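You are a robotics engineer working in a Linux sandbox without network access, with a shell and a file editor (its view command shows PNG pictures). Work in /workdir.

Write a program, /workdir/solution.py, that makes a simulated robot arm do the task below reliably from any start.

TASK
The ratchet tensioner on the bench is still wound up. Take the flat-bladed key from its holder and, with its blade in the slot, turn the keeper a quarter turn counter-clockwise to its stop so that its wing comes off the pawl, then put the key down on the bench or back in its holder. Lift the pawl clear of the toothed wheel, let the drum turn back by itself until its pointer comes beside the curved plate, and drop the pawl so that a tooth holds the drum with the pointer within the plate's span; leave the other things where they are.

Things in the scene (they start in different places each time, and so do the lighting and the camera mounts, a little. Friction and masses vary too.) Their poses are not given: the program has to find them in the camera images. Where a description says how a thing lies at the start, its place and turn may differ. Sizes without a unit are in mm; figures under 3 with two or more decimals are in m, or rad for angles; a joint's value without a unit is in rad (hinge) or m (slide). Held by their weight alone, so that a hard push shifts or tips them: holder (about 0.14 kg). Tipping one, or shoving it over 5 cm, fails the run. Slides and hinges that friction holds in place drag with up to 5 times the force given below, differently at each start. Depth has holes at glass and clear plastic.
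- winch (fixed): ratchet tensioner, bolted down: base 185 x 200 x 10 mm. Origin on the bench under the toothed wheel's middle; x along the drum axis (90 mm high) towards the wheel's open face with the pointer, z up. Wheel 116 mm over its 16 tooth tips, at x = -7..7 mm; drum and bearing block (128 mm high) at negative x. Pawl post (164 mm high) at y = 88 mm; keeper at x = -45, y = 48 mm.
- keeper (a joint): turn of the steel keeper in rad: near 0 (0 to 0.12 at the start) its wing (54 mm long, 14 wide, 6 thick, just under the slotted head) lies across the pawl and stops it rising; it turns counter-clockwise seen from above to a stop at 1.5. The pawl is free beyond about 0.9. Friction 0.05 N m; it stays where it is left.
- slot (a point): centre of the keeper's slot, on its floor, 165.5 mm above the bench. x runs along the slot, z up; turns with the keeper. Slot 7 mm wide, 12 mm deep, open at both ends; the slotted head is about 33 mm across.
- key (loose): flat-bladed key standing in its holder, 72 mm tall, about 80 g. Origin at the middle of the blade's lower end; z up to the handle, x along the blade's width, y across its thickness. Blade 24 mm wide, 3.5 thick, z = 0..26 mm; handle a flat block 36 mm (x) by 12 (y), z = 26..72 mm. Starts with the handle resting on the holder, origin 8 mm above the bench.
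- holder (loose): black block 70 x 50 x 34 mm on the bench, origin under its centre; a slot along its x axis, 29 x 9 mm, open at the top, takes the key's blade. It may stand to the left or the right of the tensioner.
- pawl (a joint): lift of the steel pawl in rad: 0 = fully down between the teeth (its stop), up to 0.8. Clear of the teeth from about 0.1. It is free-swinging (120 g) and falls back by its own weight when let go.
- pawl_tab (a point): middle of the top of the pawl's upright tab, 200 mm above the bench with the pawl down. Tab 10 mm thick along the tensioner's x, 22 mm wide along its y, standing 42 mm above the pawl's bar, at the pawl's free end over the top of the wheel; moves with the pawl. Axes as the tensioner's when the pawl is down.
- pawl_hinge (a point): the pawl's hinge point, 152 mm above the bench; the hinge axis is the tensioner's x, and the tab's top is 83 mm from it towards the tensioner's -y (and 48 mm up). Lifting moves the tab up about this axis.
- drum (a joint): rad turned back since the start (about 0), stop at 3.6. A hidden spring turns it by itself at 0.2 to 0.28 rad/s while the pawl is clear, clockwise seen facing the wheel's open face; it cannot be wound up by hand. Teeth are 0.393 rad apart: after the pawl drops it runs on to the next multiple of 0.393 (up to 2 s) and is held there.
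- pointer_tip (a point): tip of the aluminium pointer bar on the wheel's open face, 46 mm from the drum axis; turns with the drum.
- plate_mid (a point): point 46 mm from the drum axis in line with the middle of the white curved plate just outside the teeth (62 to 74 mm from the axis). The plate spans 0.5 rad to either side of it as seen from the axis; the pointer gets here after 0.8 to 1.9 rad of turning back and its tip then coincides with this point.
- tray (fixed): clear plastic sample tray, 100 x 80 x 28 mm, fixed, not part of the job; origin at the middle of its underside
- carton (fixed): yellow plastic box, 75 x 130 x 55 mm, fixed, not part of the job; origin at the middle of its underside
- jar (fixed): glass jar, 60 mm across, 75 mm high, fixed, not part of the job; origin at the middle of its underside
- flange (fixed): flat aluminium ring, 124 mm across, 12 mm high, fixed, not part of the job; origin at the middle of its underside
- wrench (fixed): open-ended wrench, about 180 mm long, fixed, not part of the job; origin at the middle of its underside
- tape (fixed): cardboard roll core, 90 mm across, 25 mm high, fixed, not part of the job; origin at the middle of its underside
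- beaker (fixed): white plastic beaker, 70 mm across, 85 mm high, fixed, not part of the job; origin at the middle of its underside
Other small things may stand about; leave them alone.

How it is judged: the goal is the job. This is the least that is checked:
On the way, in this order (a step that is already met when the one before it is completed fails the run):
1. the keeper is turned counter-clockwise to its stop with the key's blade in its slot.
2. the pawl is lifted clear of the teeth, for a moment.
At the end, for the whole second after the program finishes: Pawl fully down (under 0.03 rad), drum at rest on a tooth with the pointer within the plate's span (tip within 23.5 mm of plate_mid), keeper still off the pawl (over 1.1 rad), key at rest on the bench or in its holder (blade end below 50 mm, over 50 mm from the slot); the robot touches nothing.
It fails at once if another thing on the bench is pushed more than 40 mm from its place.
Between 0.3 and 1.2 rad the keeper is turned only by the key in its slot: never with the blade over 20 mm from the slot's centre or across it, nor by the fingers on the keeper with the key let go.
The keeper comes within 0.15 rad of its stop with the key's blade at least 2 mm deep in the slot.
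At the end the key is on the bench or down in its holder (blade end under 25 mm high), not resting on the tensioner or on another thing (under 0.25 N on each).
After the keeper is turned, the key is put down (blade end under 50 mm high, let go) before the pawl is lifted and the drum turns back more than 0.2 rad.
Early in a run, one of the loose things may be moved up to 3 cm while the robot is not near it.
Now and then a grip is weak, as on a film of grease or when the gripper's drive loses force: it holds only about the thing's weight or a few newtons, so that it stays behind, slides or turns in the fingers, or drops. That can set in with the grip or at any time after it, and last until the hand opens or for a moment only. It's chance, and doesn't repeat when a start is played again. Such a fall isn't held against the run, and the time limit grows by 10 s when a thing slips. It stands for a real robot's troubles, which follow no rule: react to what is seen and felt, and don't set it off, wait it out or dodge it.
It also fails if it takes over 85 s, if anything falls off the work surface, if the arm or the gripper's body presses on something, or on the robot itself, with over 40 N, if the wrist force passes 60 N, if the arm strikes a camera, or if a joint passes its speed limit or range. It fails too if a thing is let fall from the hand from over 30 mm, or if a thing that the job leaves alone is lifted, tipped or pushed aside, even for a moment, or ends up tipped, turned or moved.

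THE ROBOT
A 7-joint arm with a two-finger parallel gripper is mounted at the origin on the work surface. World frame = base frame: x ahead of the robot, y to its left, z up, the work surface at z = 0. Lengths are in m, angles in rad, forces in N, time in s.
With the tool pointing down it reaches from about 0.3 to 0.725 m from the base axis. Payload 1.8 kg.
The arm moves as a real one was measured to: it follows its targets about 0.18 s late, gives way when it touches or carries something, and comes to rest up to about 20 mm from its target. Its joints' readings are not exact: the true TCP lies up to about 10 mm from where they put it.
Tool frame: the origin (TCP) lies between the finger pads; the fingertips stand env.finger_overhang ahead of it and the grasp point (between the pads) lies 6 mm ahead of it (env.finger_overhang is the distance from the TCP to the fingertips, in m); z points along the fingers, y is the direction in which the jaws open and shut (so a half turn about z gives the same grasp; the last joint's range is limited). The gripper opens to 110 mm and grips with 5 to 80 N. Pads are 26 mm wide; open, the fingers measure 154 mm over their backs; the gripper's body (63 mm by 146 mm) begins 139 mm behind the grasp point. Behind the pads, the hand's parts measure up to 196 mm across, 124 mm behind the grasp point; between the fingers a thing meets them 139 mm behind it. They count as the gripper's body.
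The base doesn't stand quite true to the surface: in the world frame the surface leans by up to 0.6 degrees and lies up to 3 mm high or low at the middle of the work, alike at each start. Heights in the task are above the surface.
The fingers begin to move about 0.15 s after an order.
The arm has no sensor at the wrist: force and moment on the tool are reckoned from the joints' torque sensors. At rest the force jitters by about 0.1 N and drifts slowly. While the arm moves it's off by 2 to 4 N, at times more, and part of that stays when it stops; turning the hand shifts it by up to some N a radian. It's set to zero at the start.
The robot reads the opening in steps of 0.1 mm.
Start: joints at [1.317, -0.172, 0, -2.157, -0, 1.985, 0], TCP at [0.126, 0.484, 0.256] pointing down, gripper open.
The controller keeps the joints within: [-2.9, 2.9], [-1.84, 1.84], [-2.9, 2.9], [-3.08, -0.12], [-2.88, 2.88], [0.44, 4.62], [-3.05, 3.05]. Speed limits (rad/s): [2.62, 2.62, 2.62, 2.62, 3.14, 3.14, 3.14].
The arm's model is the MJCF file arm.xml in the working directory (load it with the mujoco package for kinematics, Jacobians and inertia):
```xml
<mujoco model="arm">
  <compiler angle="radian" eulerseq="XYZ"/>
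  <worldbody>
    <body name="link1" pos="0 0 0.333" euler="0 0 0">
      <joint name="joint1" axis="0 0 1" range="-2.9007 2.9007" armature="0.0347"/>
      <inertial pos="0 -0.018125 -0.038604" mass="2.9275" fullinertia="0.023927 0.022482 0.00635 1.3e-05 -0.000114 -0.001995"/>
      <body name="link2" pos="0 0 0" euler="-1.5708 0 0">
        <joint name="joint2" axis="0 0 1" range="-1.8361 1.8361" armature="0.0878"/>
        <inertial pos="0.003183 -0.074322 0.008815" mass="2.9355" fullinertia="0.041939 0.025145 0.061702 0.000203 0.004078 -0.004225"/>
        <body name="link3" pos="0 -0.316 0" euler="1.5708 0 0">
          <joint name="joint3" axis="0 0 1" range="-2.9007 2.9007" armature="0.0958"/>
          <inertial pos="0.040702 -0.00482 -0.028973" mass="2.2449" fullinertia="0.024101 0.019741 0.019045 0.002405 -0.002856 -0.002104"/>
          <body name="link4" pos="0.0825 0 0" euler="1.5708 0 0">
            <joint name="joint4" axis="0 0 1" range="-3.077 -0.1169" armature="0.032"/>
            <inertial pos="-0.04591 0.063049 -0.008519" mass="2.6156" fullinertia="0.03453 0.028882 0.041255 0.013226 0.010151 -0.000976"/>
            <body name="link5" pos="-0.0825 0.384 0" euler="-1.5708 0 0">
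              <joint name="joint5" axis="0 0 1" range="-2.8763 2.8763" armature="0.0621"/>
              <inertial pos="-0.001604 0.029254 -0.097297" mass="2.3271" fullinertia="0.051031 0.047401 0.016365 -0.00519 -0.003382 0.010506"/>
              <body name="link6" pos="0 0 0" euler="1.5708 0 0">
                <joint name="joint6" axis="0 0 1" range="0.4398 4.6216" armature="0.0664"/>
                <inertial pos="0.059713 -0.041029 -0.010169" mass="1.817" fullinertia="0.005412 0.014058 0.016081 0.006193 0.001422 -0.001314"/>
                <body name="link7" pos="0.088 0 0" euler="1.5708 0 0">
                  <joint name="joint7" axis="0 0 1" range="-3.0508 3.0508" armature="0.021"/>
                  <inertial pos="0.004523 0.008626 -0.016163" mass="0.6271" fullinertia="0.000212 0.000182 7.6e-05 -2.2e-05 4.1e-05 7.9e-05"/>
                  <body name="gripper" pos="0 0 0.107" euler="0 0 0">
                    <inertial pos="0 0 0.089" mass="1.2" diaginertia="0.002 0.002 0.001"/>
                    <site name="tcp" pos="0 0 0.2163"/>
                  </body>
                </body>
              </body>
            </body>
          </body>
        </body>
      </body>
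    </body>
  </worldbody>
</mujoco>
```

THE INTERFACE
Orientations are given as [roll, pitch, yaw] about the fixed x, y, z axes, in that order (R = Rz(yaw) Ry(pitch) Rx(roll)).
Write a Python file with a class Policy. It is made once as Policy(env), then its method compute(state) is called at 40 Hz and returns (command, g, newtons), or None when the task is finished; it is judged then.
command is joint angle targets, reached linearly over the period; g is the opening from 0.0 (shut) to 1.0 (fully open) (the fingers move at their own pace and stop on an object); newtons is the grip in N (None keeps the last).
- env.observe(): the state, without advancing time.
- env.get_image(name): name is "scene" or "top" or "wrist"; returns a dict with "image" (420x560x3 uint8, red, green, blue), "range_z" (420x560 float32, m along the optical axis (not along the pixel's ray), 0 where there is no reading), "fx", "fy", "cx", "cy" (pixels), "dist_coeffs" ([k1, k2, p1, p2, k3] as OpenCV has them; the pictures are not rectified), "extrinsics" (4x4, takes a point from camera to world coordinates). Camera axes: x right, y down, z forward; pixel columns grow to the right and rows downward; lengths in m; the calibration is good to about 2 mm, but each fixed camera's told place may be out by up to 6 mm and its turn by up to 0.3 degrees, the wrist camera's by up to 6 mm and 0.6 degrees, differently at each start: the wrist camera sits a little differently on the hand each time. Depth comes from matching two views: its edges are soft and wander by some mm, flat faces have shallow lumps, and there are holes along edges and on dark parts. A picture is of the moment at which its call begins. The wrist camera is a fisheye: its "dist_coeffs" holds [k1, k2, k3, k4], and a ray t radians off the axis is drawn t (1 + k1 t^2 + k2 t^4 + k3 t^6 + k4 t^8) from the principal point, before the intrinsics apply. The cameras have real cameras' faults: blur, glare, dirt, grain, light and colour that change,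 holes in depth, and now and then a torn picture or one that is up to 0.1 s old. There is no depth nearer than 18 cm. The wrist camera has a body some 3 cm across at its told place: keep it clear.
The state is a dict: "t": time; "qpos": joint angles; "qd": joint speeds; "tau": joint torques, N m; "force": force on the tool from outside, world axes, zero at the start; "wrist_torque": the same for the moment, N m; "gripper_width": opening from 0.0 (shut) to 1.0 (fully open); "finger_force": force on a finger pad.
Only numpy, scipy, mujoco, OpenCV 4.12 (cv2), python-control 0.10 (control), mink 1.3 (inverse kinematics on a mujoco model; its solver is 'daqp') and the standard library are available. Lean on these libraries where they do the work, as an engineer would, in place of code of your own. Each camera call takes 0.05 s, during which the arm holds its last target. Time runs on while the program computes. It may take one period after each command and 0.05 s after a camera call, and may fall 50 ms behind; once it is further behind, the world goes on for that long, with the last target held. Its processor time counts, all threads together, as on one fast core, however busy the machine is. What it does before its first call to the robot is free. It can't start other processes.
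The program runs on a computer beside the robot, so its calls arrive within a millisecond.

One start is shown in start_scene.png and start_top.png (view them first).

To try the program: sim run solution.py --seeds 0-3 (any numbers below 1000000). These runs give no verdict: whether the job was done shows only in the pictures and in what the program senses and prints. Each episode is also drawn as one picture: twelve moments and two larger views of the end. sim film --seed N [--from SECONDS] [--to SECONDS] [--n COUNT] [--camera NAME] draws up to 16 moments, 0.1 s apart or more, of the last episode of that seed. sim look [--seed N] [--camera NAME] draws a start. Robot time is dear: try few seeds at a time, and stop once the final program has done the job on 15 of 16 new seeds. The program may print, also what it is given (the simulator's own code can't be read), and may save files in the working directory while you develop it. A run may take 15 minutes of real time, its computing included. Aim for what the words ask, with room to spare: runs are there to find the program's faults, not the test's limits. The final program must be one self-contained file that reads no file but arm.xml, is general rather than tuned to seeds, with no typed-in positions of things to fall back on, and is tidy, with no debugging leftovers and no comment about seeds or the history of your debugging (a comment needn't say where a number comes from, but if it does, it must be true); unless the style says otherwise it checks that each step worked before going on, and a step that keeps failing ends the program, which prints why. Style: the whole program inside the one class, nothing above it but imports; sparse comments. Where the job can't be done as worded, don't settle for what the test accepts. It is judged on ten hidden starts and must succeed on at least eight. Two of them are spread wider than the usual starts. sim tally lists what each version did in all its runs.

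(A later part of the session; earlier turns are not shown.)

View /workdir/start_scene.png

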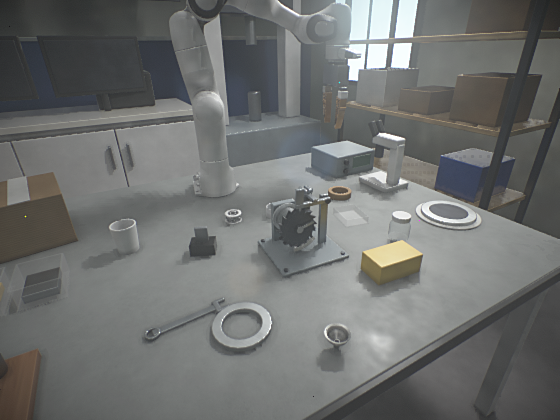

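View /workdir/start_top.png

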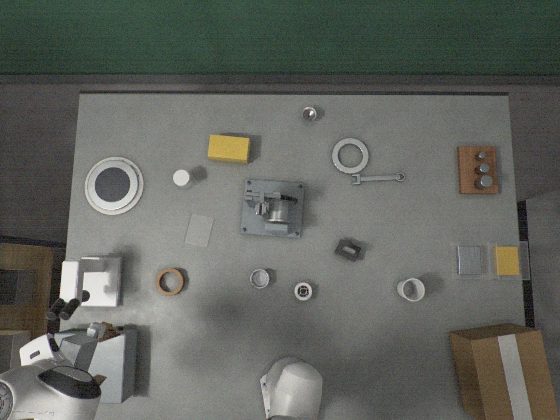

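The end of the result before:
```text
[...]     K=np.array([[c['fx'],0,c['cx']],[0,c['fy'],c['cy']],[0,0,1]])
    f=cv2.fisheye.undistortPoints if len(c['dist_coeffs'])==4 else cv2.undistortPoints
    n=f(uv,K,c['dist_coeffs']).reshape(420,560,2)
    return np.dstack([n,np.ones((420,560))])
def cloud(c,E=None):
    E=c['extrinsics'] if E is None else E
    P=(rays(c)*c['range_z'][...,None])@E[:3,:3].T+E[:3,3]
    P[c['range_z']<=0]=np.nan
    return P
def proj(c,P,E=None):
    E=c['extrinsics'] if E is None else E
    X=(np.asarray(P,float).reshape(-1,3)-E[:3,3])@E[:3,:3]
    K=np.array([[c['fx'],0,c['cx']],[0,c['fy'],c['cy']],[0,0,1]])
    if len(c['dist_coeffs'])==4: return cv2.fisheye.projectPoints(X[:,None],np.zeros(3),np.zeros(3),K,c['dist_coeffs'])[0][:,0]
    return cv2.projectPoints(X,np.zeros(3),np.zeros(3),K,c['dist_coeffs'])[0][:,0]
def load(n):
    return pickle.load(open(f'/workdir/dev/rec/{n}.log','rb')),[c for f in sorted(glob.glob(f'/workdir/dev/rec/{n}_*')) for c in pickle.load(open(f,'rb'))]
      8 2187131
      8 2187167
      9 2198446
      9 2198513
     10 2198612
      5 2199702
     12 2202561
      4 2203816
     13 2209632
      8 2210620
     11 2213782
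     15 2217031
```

```bash
cd /workdir/dev && cat t6.py; cat > t16.py <<'E'
from t6 import *
n=sys.argv[1]
log,P=load(n);p=Policy(Env(P));p.state=log[0];p.anchor();p.survey()
S=[c for c in P if c['name']=='scene']
print(len(S),p.pointer_start, np.round(p.wheel[:3,3],4),p.heading(p.wheel),np.round(p.winch[:3,3],4),p.heading(p.winch))
fig,ax=plt.subplots(2,3,figsize=(18,11));ax=ax.ravel()
im=np.mean([c['image'] for c in S[:10]],0)/255
c0=p.tooth_pixels.reshape(-1,2).mean(0)
ax[0].imshow(im);ax[0].plot(*p.tooth_pixels[[0,-1]].reshape(-1,2).T,'r.',ms=1);ax[0].plot(*p.pointer_pixels[[0,-1]].reshape(-1,2).T,'g.',ms=1);ax[0].set_xlim(c0[0]-40,c0[0]+40);ax[0].set_ylim(c0[1]+40,c0[1]-40)
ax[1].imshow(im,interpolation='bicubic');ax[1].set_xlim(c0[0]-40,c0[0]+40);ax[1].set_ylim(c0[1]+40,c0[1]-40)
ax[2].imshow([p.sample(c['image'].astype(np.float32).mean(-1),p.tooth_pixels).mean(0) for c in S],aspect='auto')
ax[3].imshow([np.median(p.sample(c['image'].astype(np.float32).mean(-1),p.pointer_pixels),0) for c in S],aspect='auto')
p.teeth_start=p.tooth_wave(np.mean([c['image'] for c in S[10:20]],0))
ax[4].plot([c['st']['t'] for c in S[20:]],[np.angle(np.vdot(p.tooth_wave(c['image']),p.teeth_start))/16 for c in S[20:]],'.')
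ax[4].plot([c['st']['t'] for c in S[20:]],[p.pointer(c['image'])-p.pointer_start for c in S[20:]],'.')
ax[5].plot(p.plate_places,p.plate_scores)
plt.tight_layout();plt.savefig('o.png',dpi=80)
E
python t16.py 2217031
```

View /workdir/dev/o.png

```text
from lib import *
import sys,time;sys.path.insert(0,'/workdir')
from solution import Policy
np.set_printoptions(suppress=True,linewidth=200)
class Env:
    finger_overhang=.025
    def __init__(s,L): s.L=list(L);s.i={}
    def get_image(s,n):
        c=[c for c in s.L if c['name']==n];k=s.i.get(n,0);s.i[n]=k+1;return c[k%len(c)]
if __name__=='__main__':
  for s in range(12):
    L=pickle.load(open(f'dev/s{s}.pkl','rb'));p=Policy(Env(L));p.state=L[0]['st'];t=time.process_time();p.anchor();p.survey();p.read_plate();print(s,np.round(p.holder[:2,3],3),round(p.pointer_start,2),round(p.plate,2),p.plate_scores.max().round(3),len(p.clutter),round(time.process_time()-t,2))
Traceback (most recent call last):
  File "/workdir/dev/t16.py", line 3, in <module>
    log,P=load(n);p=Policy(Env(P));p.state=log[0];p.anchor();p.survey()
                    ~~~~~~^^^^^^^^
  File "/workdir/solution.py", line 83, in __init__
    self.model = mujoco.MjModel.from_xml_path('arm.xml')
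                 ~~~~~~~~~~~~~~~~~~~~~~~~~~~~^^^^^^^^^^^
ValueError: ParseXML: Error opening file 'arm.xml'
```

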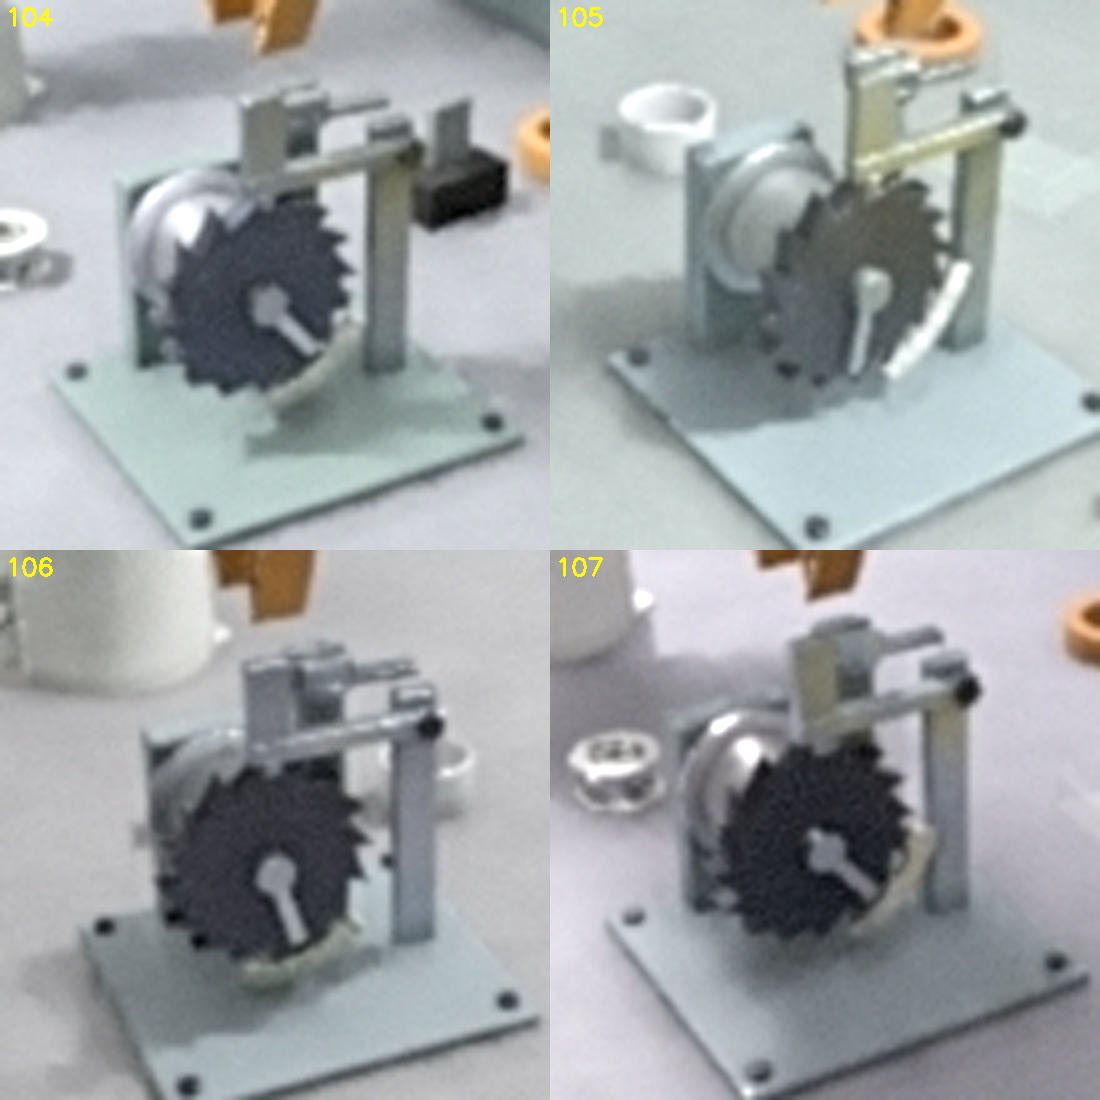

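```bash
cd /workdir && sed -i "s#savefig('o.png'#savefig('dev/o.png'#" dev/t16.py && python dev/t16.py 2217031
```

View /workdir/dev/o.png

```text
103 -0.8835729338221294 [0.6214 0.0482 0.001 ] 0.07310777627593909 [ 0.628   0.06   -0.0052] 0.1500218503223609
```

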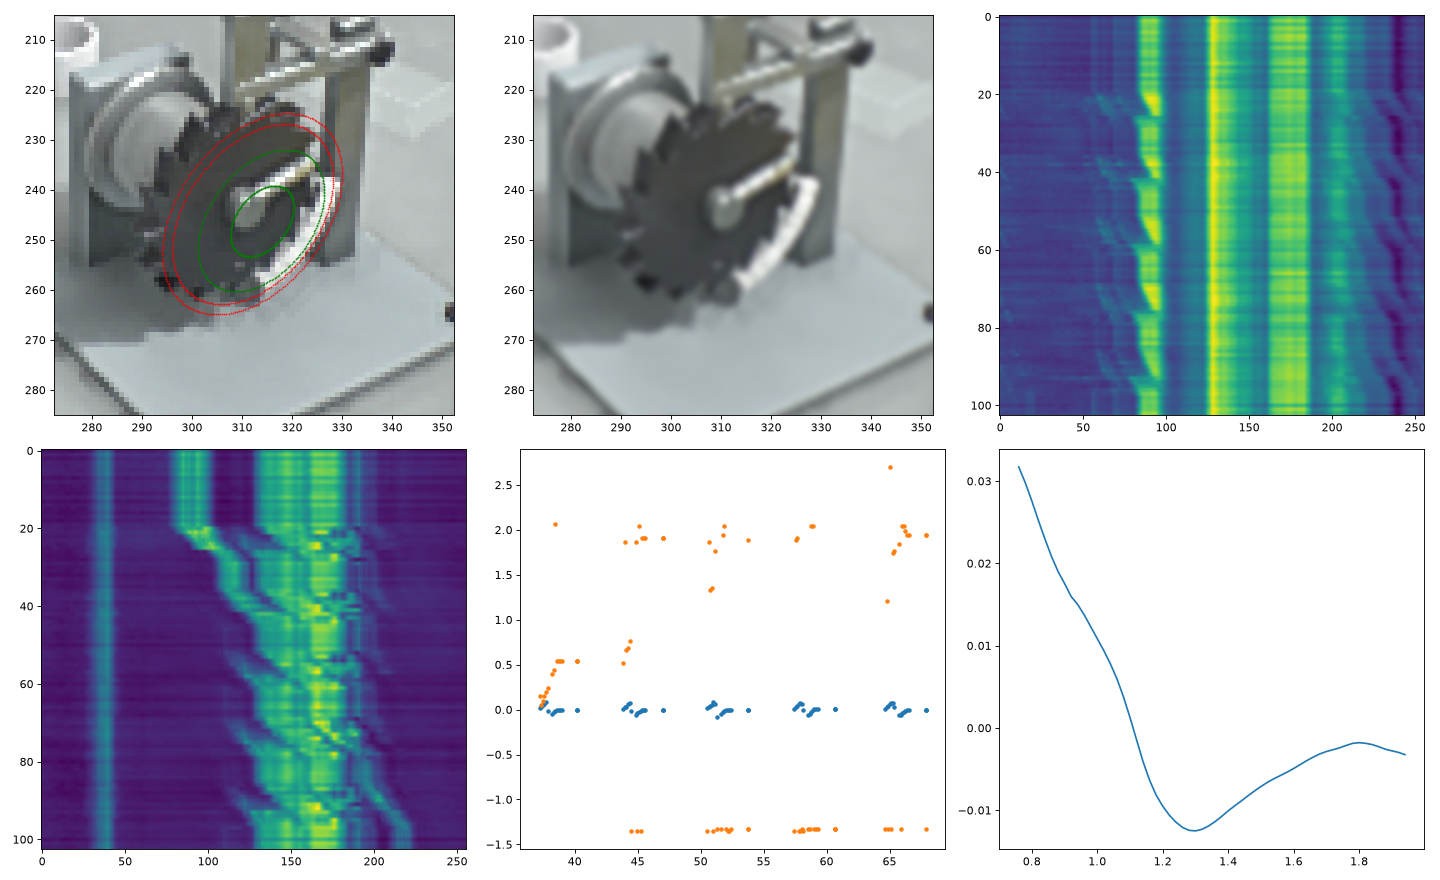

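```bash
cd /workdir && cat dev/cap0.py; ls -la dev/s0.pkl; python -c "
import pickle,collections
L=pickle.load(open('dev/s0.pkl','rb'));print(collections.Counter(c['name'] for c in L))"; df -h /workdir | tail -1
cat > dev/t17.py <<'E'
from t6 import *
log,P=load(2217031);p=Policy(Env(P));p.state=log[0];p.anchor();p.survey()
p.env=Env(P);v=p.shoot('scene',10)
fig,ax=plt.subplots(2,2,figsize=(16,14));ax=ax.ravel()
pts=p.surface(v,p.wheel,(-0.135,-0.1,-0.02),(0.1,0.145,0.225),100000)
L=p.apply(np.linalg.inv(p.wheel),pts);d=p.distance(p.WINCH+p.BENCH,p.winch_frames(p.wheel,.06,0),pts)
sk=p.winch_skin
for a,(i,j) in zip(ax,((0,1),(0,2),(1,2))):
    m=L[:,2]>.03 if j==1 else L[:,2]>-1
    a.plot(sk[sk[:,2]>.02,i],sk[sk[:,2]>.02,j],'k.',ms=1);a.scatter(L[m,i],L[m,j],c=d[m],s=5,cmap='coolwarm',vmin=-.005,vmax=.005);a.set_aspect(1)
c0=p.tooth_pixels.reshape(-1,2).mean(0)
ax[3].imshow(v.depth,vmin=.8,vmax=1.2,cmap='turbo');ax[3].plot(*p.tooth_pixels[[0,-1]].reshape(-1,2).T,'r.',ms=1);ax[3].set_xlim(c0[0]-60,c0[0]+60);ax[3].set_ylim(c0[1]+60,c0[1]-60)
plt.tight_layout();plt.savefig('dev/o.png',dpi=80)
E
python dev/t17.py
```

View /workdir/dev/o.png

```text
import numpy as np, pickle, time
class Policy:
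    def __init__(s, env): s.env=env
    def compute(s, st):
        L=[dict(s.env.get_image(n),name=n,st=st) for n in ('top','top','wrist','wrist','wrist','scene','scene','scene','scene')]
        pickle.dump(L,open('/workdir/dev/c0_%d.pkl'%int(L[0]['extrinsics'][0,3]*1e7),'wb'));print(int(L[0]['extrinsics'][0,3]*1e7))
        return None
-rw-r--r-- 1 agent agent 14821804 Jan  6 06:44 dev/s0.pkl
Counter({'scene': 4, 'wrist': 3, 'top': 2})
/dev/vda        252G  4.3G   77G   6% /
```

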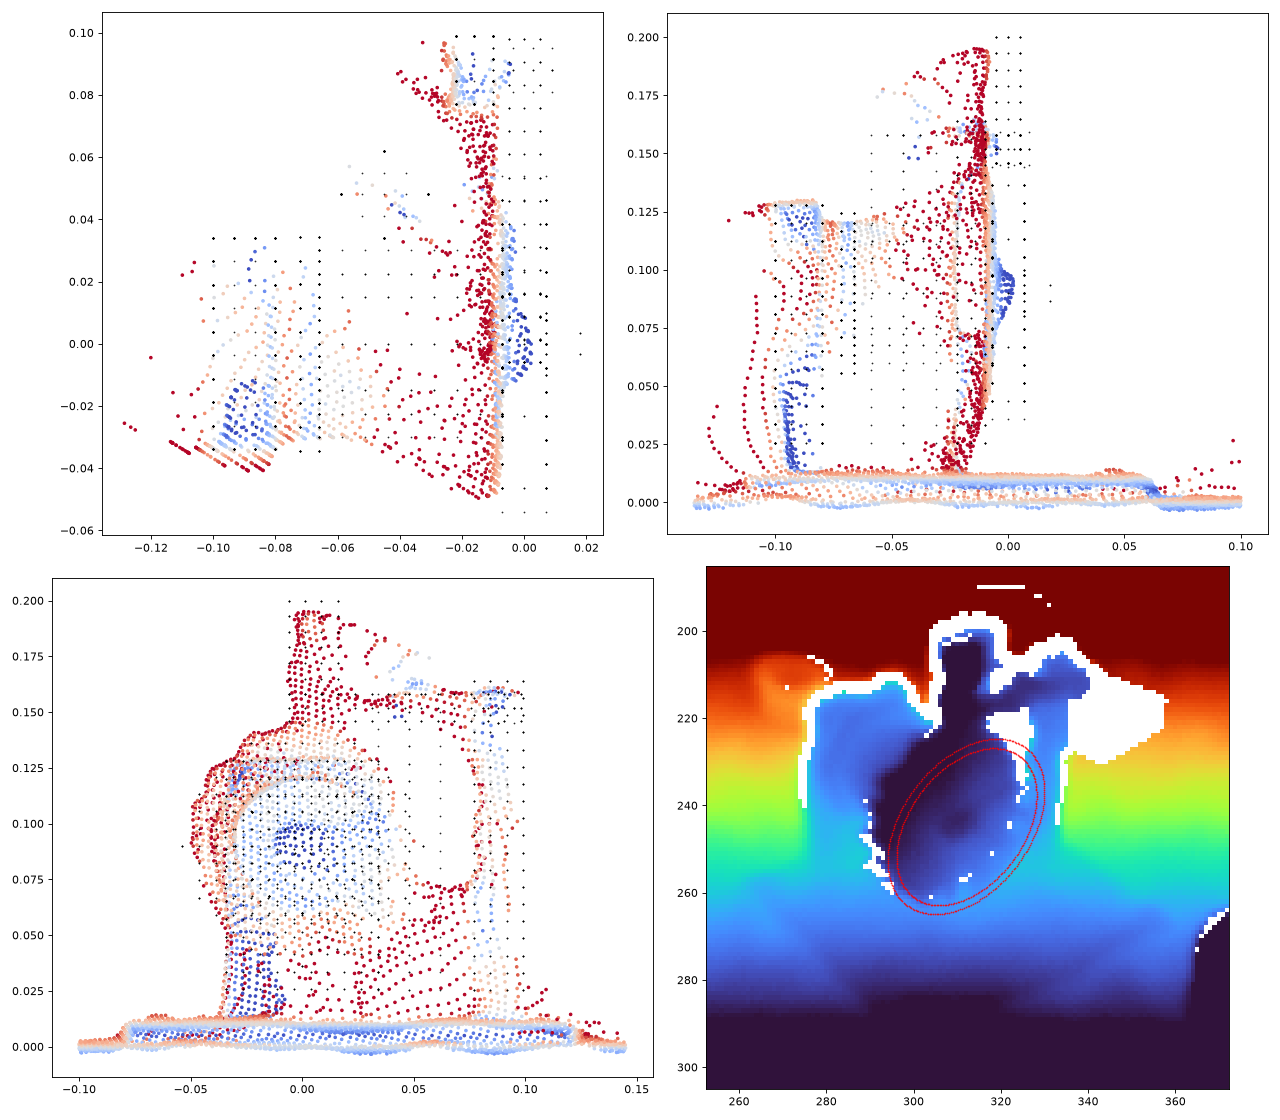

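```bash
cd /workdir && mkdir -p dev/cap && cat > dev/cap2.py <<'E'
import pickle
class Policy:
    def __init__(s, env): s.env=env
    def compute(s, st):
        L=[dict(s.env.get_image(n),name=n,st=st) for n in ['top']*2+['wrist']*3+['scene']*10]
        k=abs(int(L[0]['extrinsics'][0,3]*1e8))
        for i in (0,1): pickle.dump(L[8*i:8*i+8],open('/workdir/dev/cap/%d_%d.pkl'%(k,i),'wb'))
        print('cap',k)
E
sim run dev/cap2.py --seeds 200-235 > dev/cap/log.txt; python - <<'E'
import re,os
t=open('/workdir/dev/cap/log.txt').read()
m=re.findall(r'seed (\d+): ran.*?cap (\d+)',t,re.S);print(len(m))
for s,k in m:
    for i in (0,1): os.rename(f'/workdir/dev/cap/{k}_{i}.pkl',f'/workdir/dev/cap/s{s}_{i}.pkl')
E
head -5 dev/cap/log.txt; tail -2 dev/cap/log.txt
```

```text
36
seed 200: ran (2.05 s)
  peaks (forces smoothed over 0.04 s; joint_speed as a share of its limit): {'wrist_N': 0.05, 'joint_speed': 0.0}
  printed:
    cap 37518491
seed 201: ran (2.05 s)
    cap 36250276
36 run
```

```bash
cd /workdir && cat > dev/sets.py <<'E'
from t6 import *
def starts():
    for s in range(200,236):
        yield s,[c for i in (0,1) for c in pickle.load(open(f'dev/cap/s{s}_{i}.pkl','rb'))]
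    for s in range(12): yield s,pickle.load(open(f'dev/s{s}.pkl','rb'))
    yield 105,[c for i in (0,1) for c in pickle.load(open(f'dev/rec/2217031_{i:02d}.pkl','rb'))][:15]
E
cat > dev/t18.py <<'E'
from sets import *
import copy
base=None;tiles=[]
for s,L in starts():
    if base is None: base=Policy(Env(L))
    p=copy.copy(base);p.env=Env(L);p.rays={};p.mount=np.eye(4);p.state=L[0]['st'];t=time.process_time();p.anchor()
    try: p.survey();p.read_plate()
    except Exception as e: print(s,'FAIL',repr(e));p.plate=getattr(p,'plate',0)
    t=time.process_time()-t
    v=p.shoot('scene',10);c0=p.tooth_pixels.reshape(-1,2).mean(0).round().astype(int);R=32;Z=5
    im=cv2.resize(v.image[c0[1]-R:c0[1]+R,c0[0]-R:c0[0]+R],None,fx=Z,fy=Z,interpolation=cv2.INTER_CUBIC);g=im.mean(-1,keepdims=True);im=((g+2*(im-g))*1.2).clip(0,255).astype(np.uint8)[...,::-1].copy()
    def dots(uv,col,r=1):
        for q in uv.reshape(-1,2): cv2.circle(im,tuple(((q-c0+R+.5)*Z).astype(int)),r,col,-1)
    dots(p.tooth_pixels[-1,::8],(0,0,255));dots(p.polar(v,.011,np.array([0,.046]),np.array([p.pointer_start])),(0,255,0),2)
    dots(p.polar(v,.003,np.array([.08]),p.pointer_start+p.plate+np.array([-.5,0,.5])),(255,0,0),3)
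    cv2.putText(im,f'{s}',(3,16),0,.6,(0,255,255),2);tiles.append(im)
    print(s,np.round(p.apply(np.linalg.inv(p.winch),p.wheel[:3,3])*1e3).astype(int),round(p.heading(p.wheel),2),'ptr',round(p.pointer_start,2),'plate',round(p.plate,2),p.plate_scores.max().round(3),getattr(p,'dbg',''),round(t,2))
while len(tiles)%25: tiles.append(tiles[0]*0)
for k in range(len(tiles)//25): cv2.imwrite(f'dev/o{k+1}.png',np.vstack([np.hstack(tiles[25*k+i:25*k+i+5]) for i in range(0,25,5)]))
E
python dev/t18.py
```

View /workdir/dev/o1.png

View /workdir/dev/o2.png

```text
200 [3 3 4] -0.45 ptr -0.22 plate 1.02 0.076  1.9
201 [-1  0 10] -0.08 ptr -0.25 plate 1.58 0.066  1.69
202 [  0   2 -13] 0.34 ptr -0.22 plate 0.78 0.044  2.21
203 [15 -7  1] -0.56 ptr -0.2 plate 1.36 0.025  2.28
204 [-1 -2 -2] -0.03 ptr -0.32 plate 1.52 0.09  1.91
205 [-6 -5 13] 0.02 ptr -0.29 plate 0.88 0.045  1.87
206 [-5  1  7] -0.22 ptr -0.39 plate 1.72 0.077  1.9
207 [1 2 7] -0.14 ptr -0.32 plate 1.18 0.071  1.86
208 [ 4  5 11] 0.23 ptr -0.17 plate 1.78 0.045  1.73
209 [-4  9  9] -0.25 ptr -0.29 plate 1.4 0.067  1.78
210 [ 1 14  3] 0.44 ptr -0.34 plate 0.98 0.065  1.8
211 [  2   4 -10] 0.32 ptr -0.39 plate 1.6 0.041  1.69
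212 [0 9 0] 0.63 ptr -0.27 plate 1.24 0.06  1.7
213 [  1  -2 -13] 0.22 ptr -0.27 plate 1.26 0.087  1.77
214 [ 7  6 -1] -0.05 ptr -0.29 plate 1.24 0.082  1.98
215 [ 5  8 -4] -0.08 ptr -0.27 plate 1.26 0.072  1.8
216 [-1 -9  7] 0.15 ptr -0.29 plate 0.86 0.071  1.98
217 [-8 -4  2] 0.05 ptr -0.2 plate 1.82 0.08  2.1
218 [-3 12 -1] -0.39 ptr -0.25 plate 1.2 0.046  1.75
219 [-1 -2  0] 0.42 ptr -0.32 plate 1.8 0.085  1.76
220 [3 4 0] 0.77 ptr 0.07 plate 0.86 0.013  1.77
221 [-1 -9 -2] 0.28 ptr -0.32 plate 0.92 0.035  1.85
222 [ 8  0 12] -0.0 ptr -0.29 plate 1.1 0.067  2.32
223 [  7  -8 -16] 0.04 ptr -0.27 plate 0.8 0.055  2.62
224 [ -1 -11   1] -0.57 ptr -0.22 plate 1.54 0.06  2.46
225 [-5  3  0] -0.37 ptr -0.32 plate 1.26 0.071  2.26
226 [0 4 6] 0.21 ptr -0.39 plate 1.42 0.096  1.98
227 [ 5 -4 -2] -0.06 ptr -0.29 plate 1.38 0.052  1.92
228 [  7   5 -11] -0.42 ptr -0.27 plate 1.34 0.076  1.76
229 [ 11 -13   0] 0.34 ptr -0.32 plate 1.86 0.047  1.74
230 [-7 -1  0] 0.43 ptr -0.2 plate 0.76 0.083  1.87
231 [-10   0  -2] -0.0 ptr -0.29 plate 1.78 0.048  1.9
232 [6 1 4] -0.53 ptr -0.25 plate 1.32 0.08  1.73
233 [ 5 -7 -3] -0.21 ptr -0.22 plate 1.78 0.056  1.76
234 [ 2 13  4] 0.01 ptr -0.37 plate 0.88 0.033  1.85
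235 [  0  -3 -15] -0.37 ptr -0.25 plate 1.74 0.049  1.92
0 [-7 -7  5] 0.08 ptr -0.22 plate 1.04 0.046  2.05
1 [ -4 -10   7] 0.41 ptr -0.22 plate 1.62 0.029  2.41
2 [-11  -2  -7] -0.2 ptr -0.25 plate 1.46 0.067  2.57
3 [1 4 4] -0.26 ptr -0.22 plate 1.5 0.062  2.62
4 [-3 -1 11] -0.55 ptr -0.2 plate 1.54 0.083  2.53
5 [-3 -6  5] -0.19 ptr -0.27 plate 1.68 0.057  2.37
6 [3 3 3] -0.52 ptr -0.17 plate 1.64 0.05  2.42
7 [-1  5  4] -0.13 ptr -0.32 plate 1.82 0.084  2.61
8 [-2 -2 -3] 0.04 ptr -0.22 plate 1.58 0.074  2.48
9 [-8  1  4] -0.21 ptr -0.25 plate 1.5 0.042  2.39
10 [ 0  3 -2] -0.58 ptr -0.2 plate 1.54 0.051  1.89
11 [ 1 -4 -2] -0.07 ptr -0.25 plate 0.94 0.044  1.74
105 [ -8 -11   6] 0.07 ptr -0.88 plate 0.76 0.032  1.83
```

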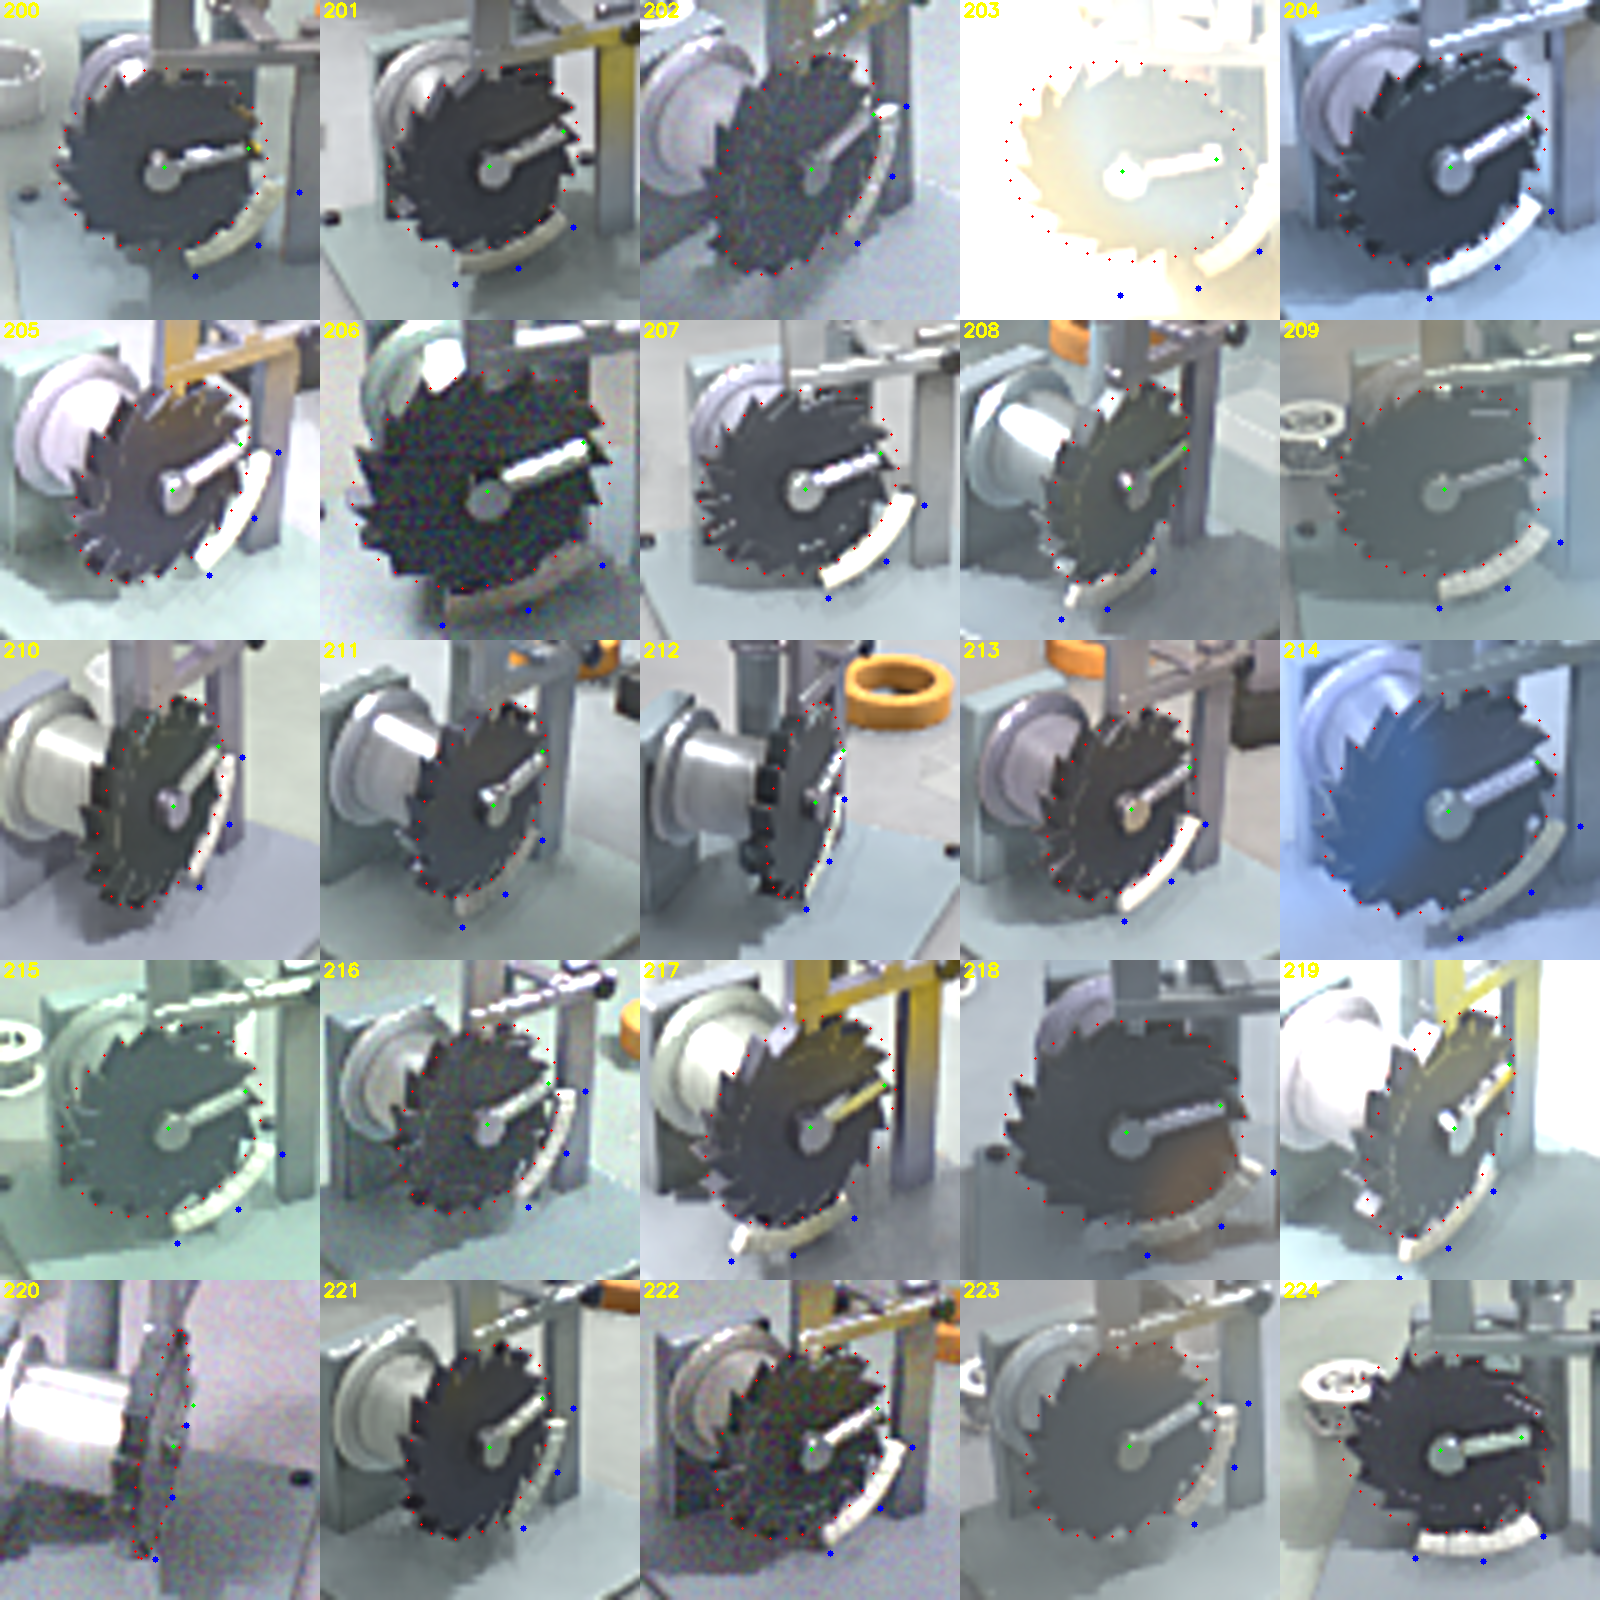

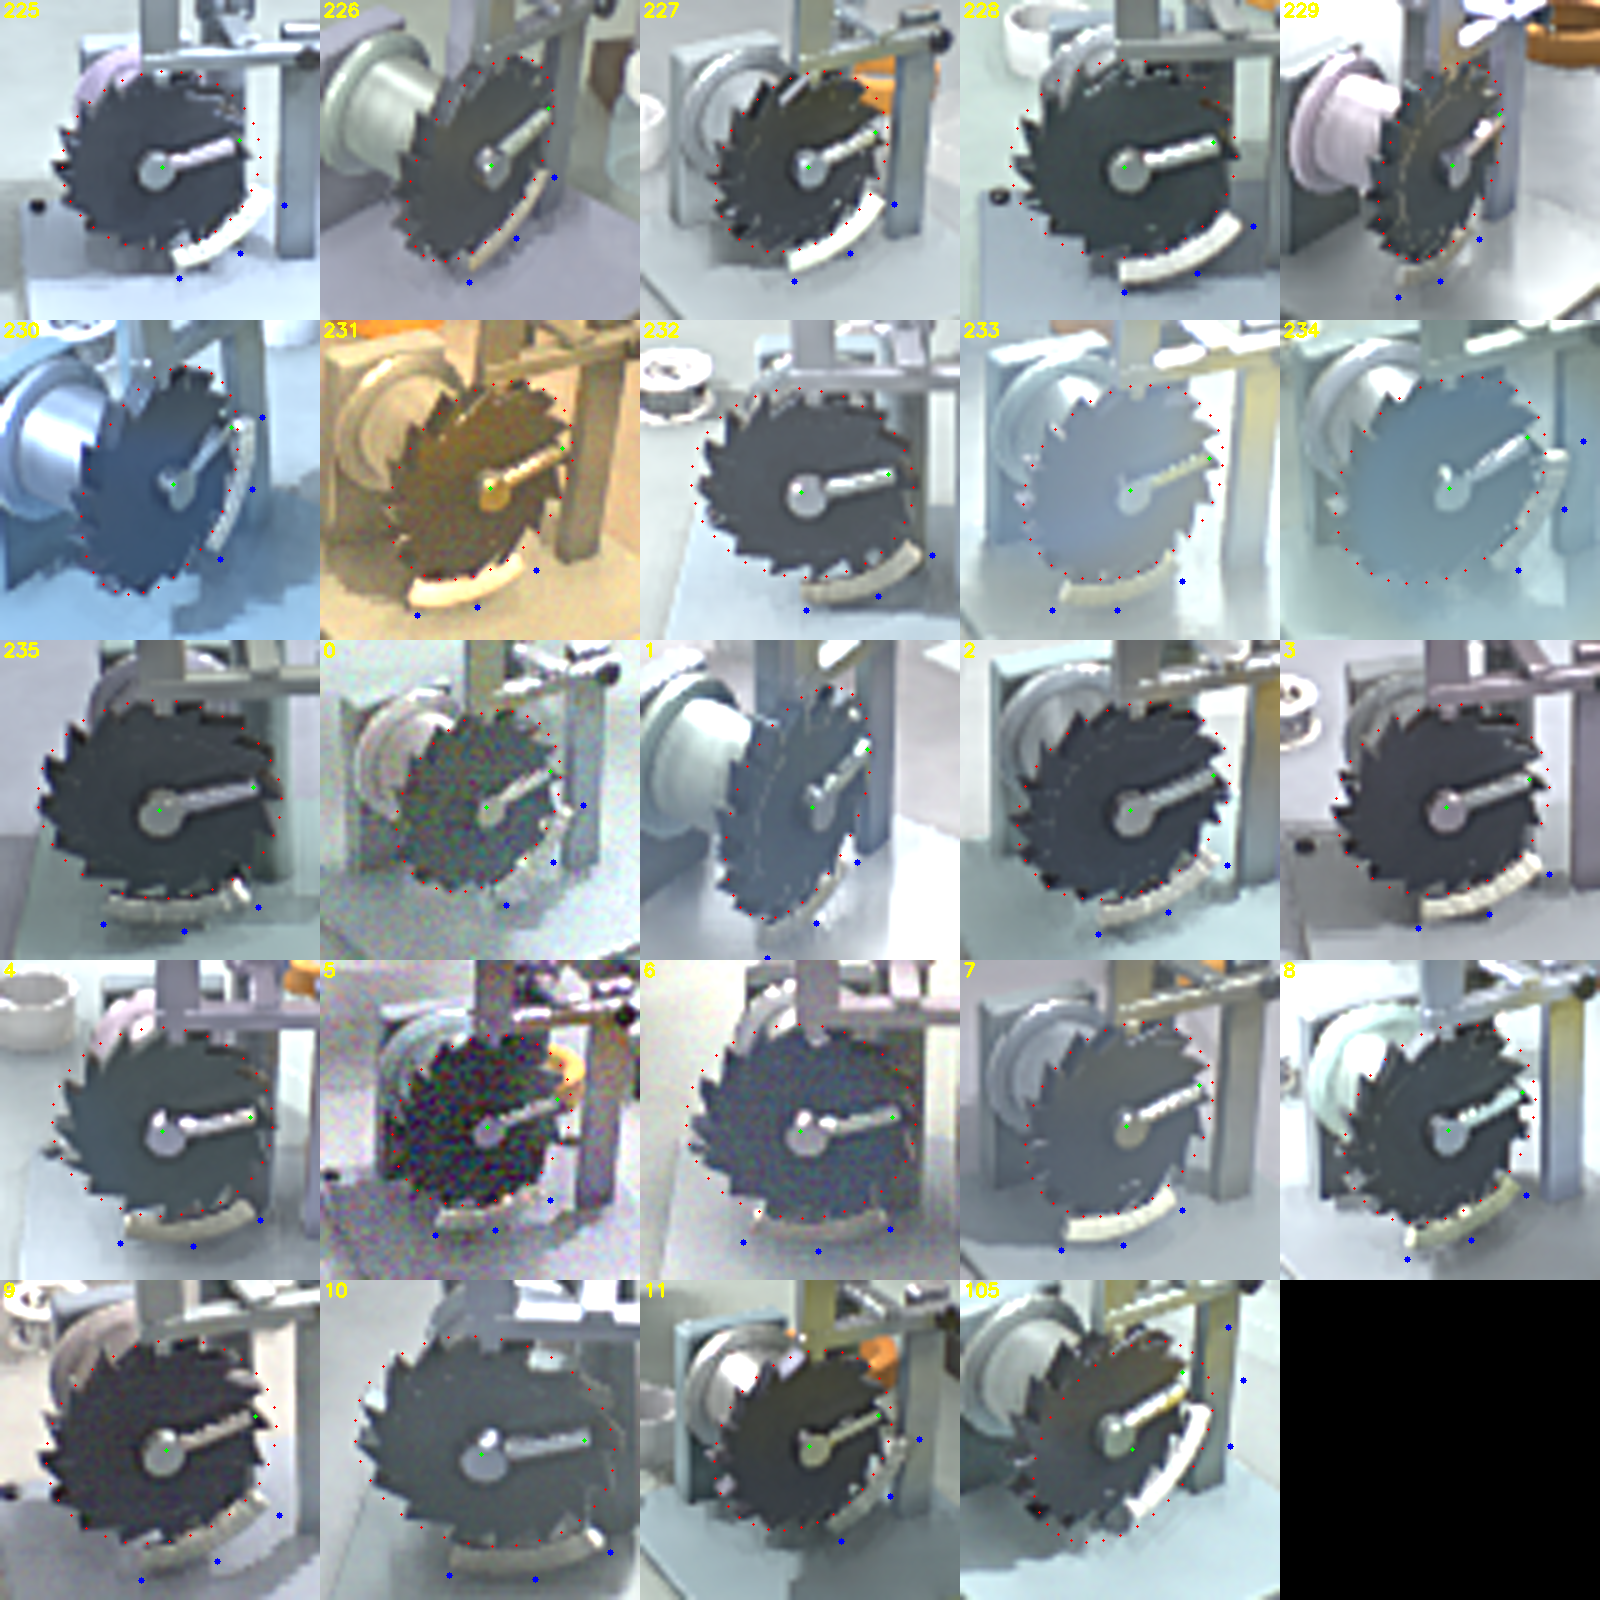

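```bash
cd /workdir && cp solution.py dev/sol_v2.py && cat > dev/t19.py <<'E'
from sets import *
import copy
base=None;out=[]
for s,L in starts():
    if base is None: base=Policy(Env(L))
    p=copy.copy(base);p.env=Env(L);p.rays={};p.mount=np.eye(4);p.state=L[0]['st'];p.anchor();p.survey()
    v=p.shoot('scene',10);c=p.apply(np.linalg.inv(p.wheel),v.pose[:3,3])-[0,0,.09]
    w=p.winch[:3,3];b=np.arctan2(w[1],w[0])
    out.append((s,np.hypot(*w[:2]),b,p.heading(p.wheel)-b,c[0]/np.linalg.norm(c),*p.apply(np.linalg.inv(p.winch),p.holder[:3,3])[:2]))
o=np.array(out);print(np.round(o[np.argsort(o[:,4])],2))
v=p.shoot('wrist',1);print(v.K,v.lens,np.round(np.linalg.inv(p.tcp())@v.pose,3))
print(np.round(p.shoot('scene',1).pose[:3,3],2))
E
python dev/t19.py
```

```text
[[220.     0.63   0.06   0.72   0.17  -0.16  -0.21]
 [212.     0.53   0.12   0.51   0.33  -0.16  -0.21]
 [  1.     0.63  -0.06   0.47   0.51  -0.19  -0.27]
 [226.     0.69   0.16   0.05   0.51  -0.07   0.25]
 [219.     0.65  -0.04   0.46   0.51  -0.18  -0.21]
 [210.     0.56  -0.05   0.49   0.51  -0.12  -0.26]
 [229.     0.56   0.18   0.16   0.53  -0.15   0.21]
 [211.     0.57   0.15   0.18   0.53  -0.08   0.32]
 [208.     0.62   0.16   0.07   0.55  -0.12  -0.3 ]
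 [230.     0.59  -0.18   0.61   0.59  -0.15  -0.2 ]
 [202.     0.58  -0.14   0.48   0.6   -0.12  -0.23]
 [221.     0.52   0.08   0.2    0.63  -0.3   -0.55]
 [213.     0.54   0.16   0.07   0.63  -0.15   0.27]
 [105.     0.63   0.1   -0.02   0.65  -0.13  -0.3 ]
 [205.     0.63   0.15  -0.13   0.66  -0.19   0.25]
 [231.     0.65   0.2   -0.21   0.68  -0.06  -0.3 ]
 [217.     0.64   0.04   0.01   0.7   -0.15  -0.28]
 [216.     0.5    0.12   0.03   0.7   -0.17  -0.29]
 [222.     0.58   0.18  -0.18   0.73  -0.02   0.24]
 [  0.     0.47   0.13  -0.05   0.74  -0.06  -0.25]
 [204.     0.61  -0.07   0.03   0.76  -0.16   0.21]
 [227.     0.53   0.21  -0.27   0.76  -0.12  -0.28]
 [214.     0.67  -0.15   0.1    0.76  -0.12  -0.23]
 [  7.     0.59   0.19  -0.32   0.76  -0.04  -0.3 ]
 [234.     0.58  -0.12   0.13   0.76  -0.08  -0.26]
 [  2.     0.66   0.09  -0.29   0.77  -0.05  -0.26]
 [233.     0.63   0.18  -0.39   0.77  -0.09   0.28]
 [  8.     0.54  -0.04   0.08   0.78  -0.01   0.24]
 [ 11.     0.5    0.23  -0.3    0.78  -0.2    0.25]
 [206.     0.69  -0.19  -0.03   0.78  -0.07  -0.25]
 [ 10.     0.66  -0.21  -0.37   0.78  -0.08  -0.24]
 [223.     0.51  -0.09   0.12   0.78  -0.09  -0.26]
 [201.     0.52   0.03  -0.12   0.81  -0.12   0.28]
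 [215.     0.52  -0.07  -0.01   0.81  -0.08   0.3 ]
 [203.     0.58  -0.22  -0.34   0.82  -0.19   0.28]
 [235.     0.6   -0.27  -0.11   0.82  -0.02  -0.22]
 [  5.     0.48   0.25  -0.44   0.82  -0.16   0.22]
 [218.     0.61  -0.11  -0.27   0.83  -0.12  -0.26]
 [207.     0.5    0.    -0.14   0.84  -0.09  -0.23]
 [  9.     0.58  -0.15  -0.06   0.84  -0.08   0.33]
 [  6.     0.58  -0.06  -0.45   0.84  -0.12   0.29]
 [  3.     0.55  -0.09  -0.17   0.85  -0.07  -0.26]
 [232.     0.54  -0.12  -0.41   0.85  -0.16   0.23]
 [224.     0.49  -0.09  -0.48   0.85  -0.16   0.28]
 [  4.     0.59   0.07  -0.61   0.85  -0.02  -0.27]
 [200.     0.56   0.12  -0.57   0.86  -0.16   0.24]
 [228.     0.59   0.01  -0.43   0.86  -0.14   0.25]
 [209.     0.49  -0.09  -0.16   0.87  -0.02  -0.29]
 [225.     0.48   0.03  -0.4    0.88  -0.13   0.3 ]]
[[232.001875   0.       276.4025  ]
 [  0.       232.290625 208.84375 ]
 [  0.         0.         1.      ]] [-0.0184  -0.00122 -0.00133  0.00004] [[-0.014 -0.982 -0.189  0.062]
 [ 1.    -0.013 -0.007  0.01 ]
 [ 0.005 -0.19   0.982 -0.194]
 [ 0.     0.     0.     1.   ]]
[ 1.19 -0.35  0.54]
```

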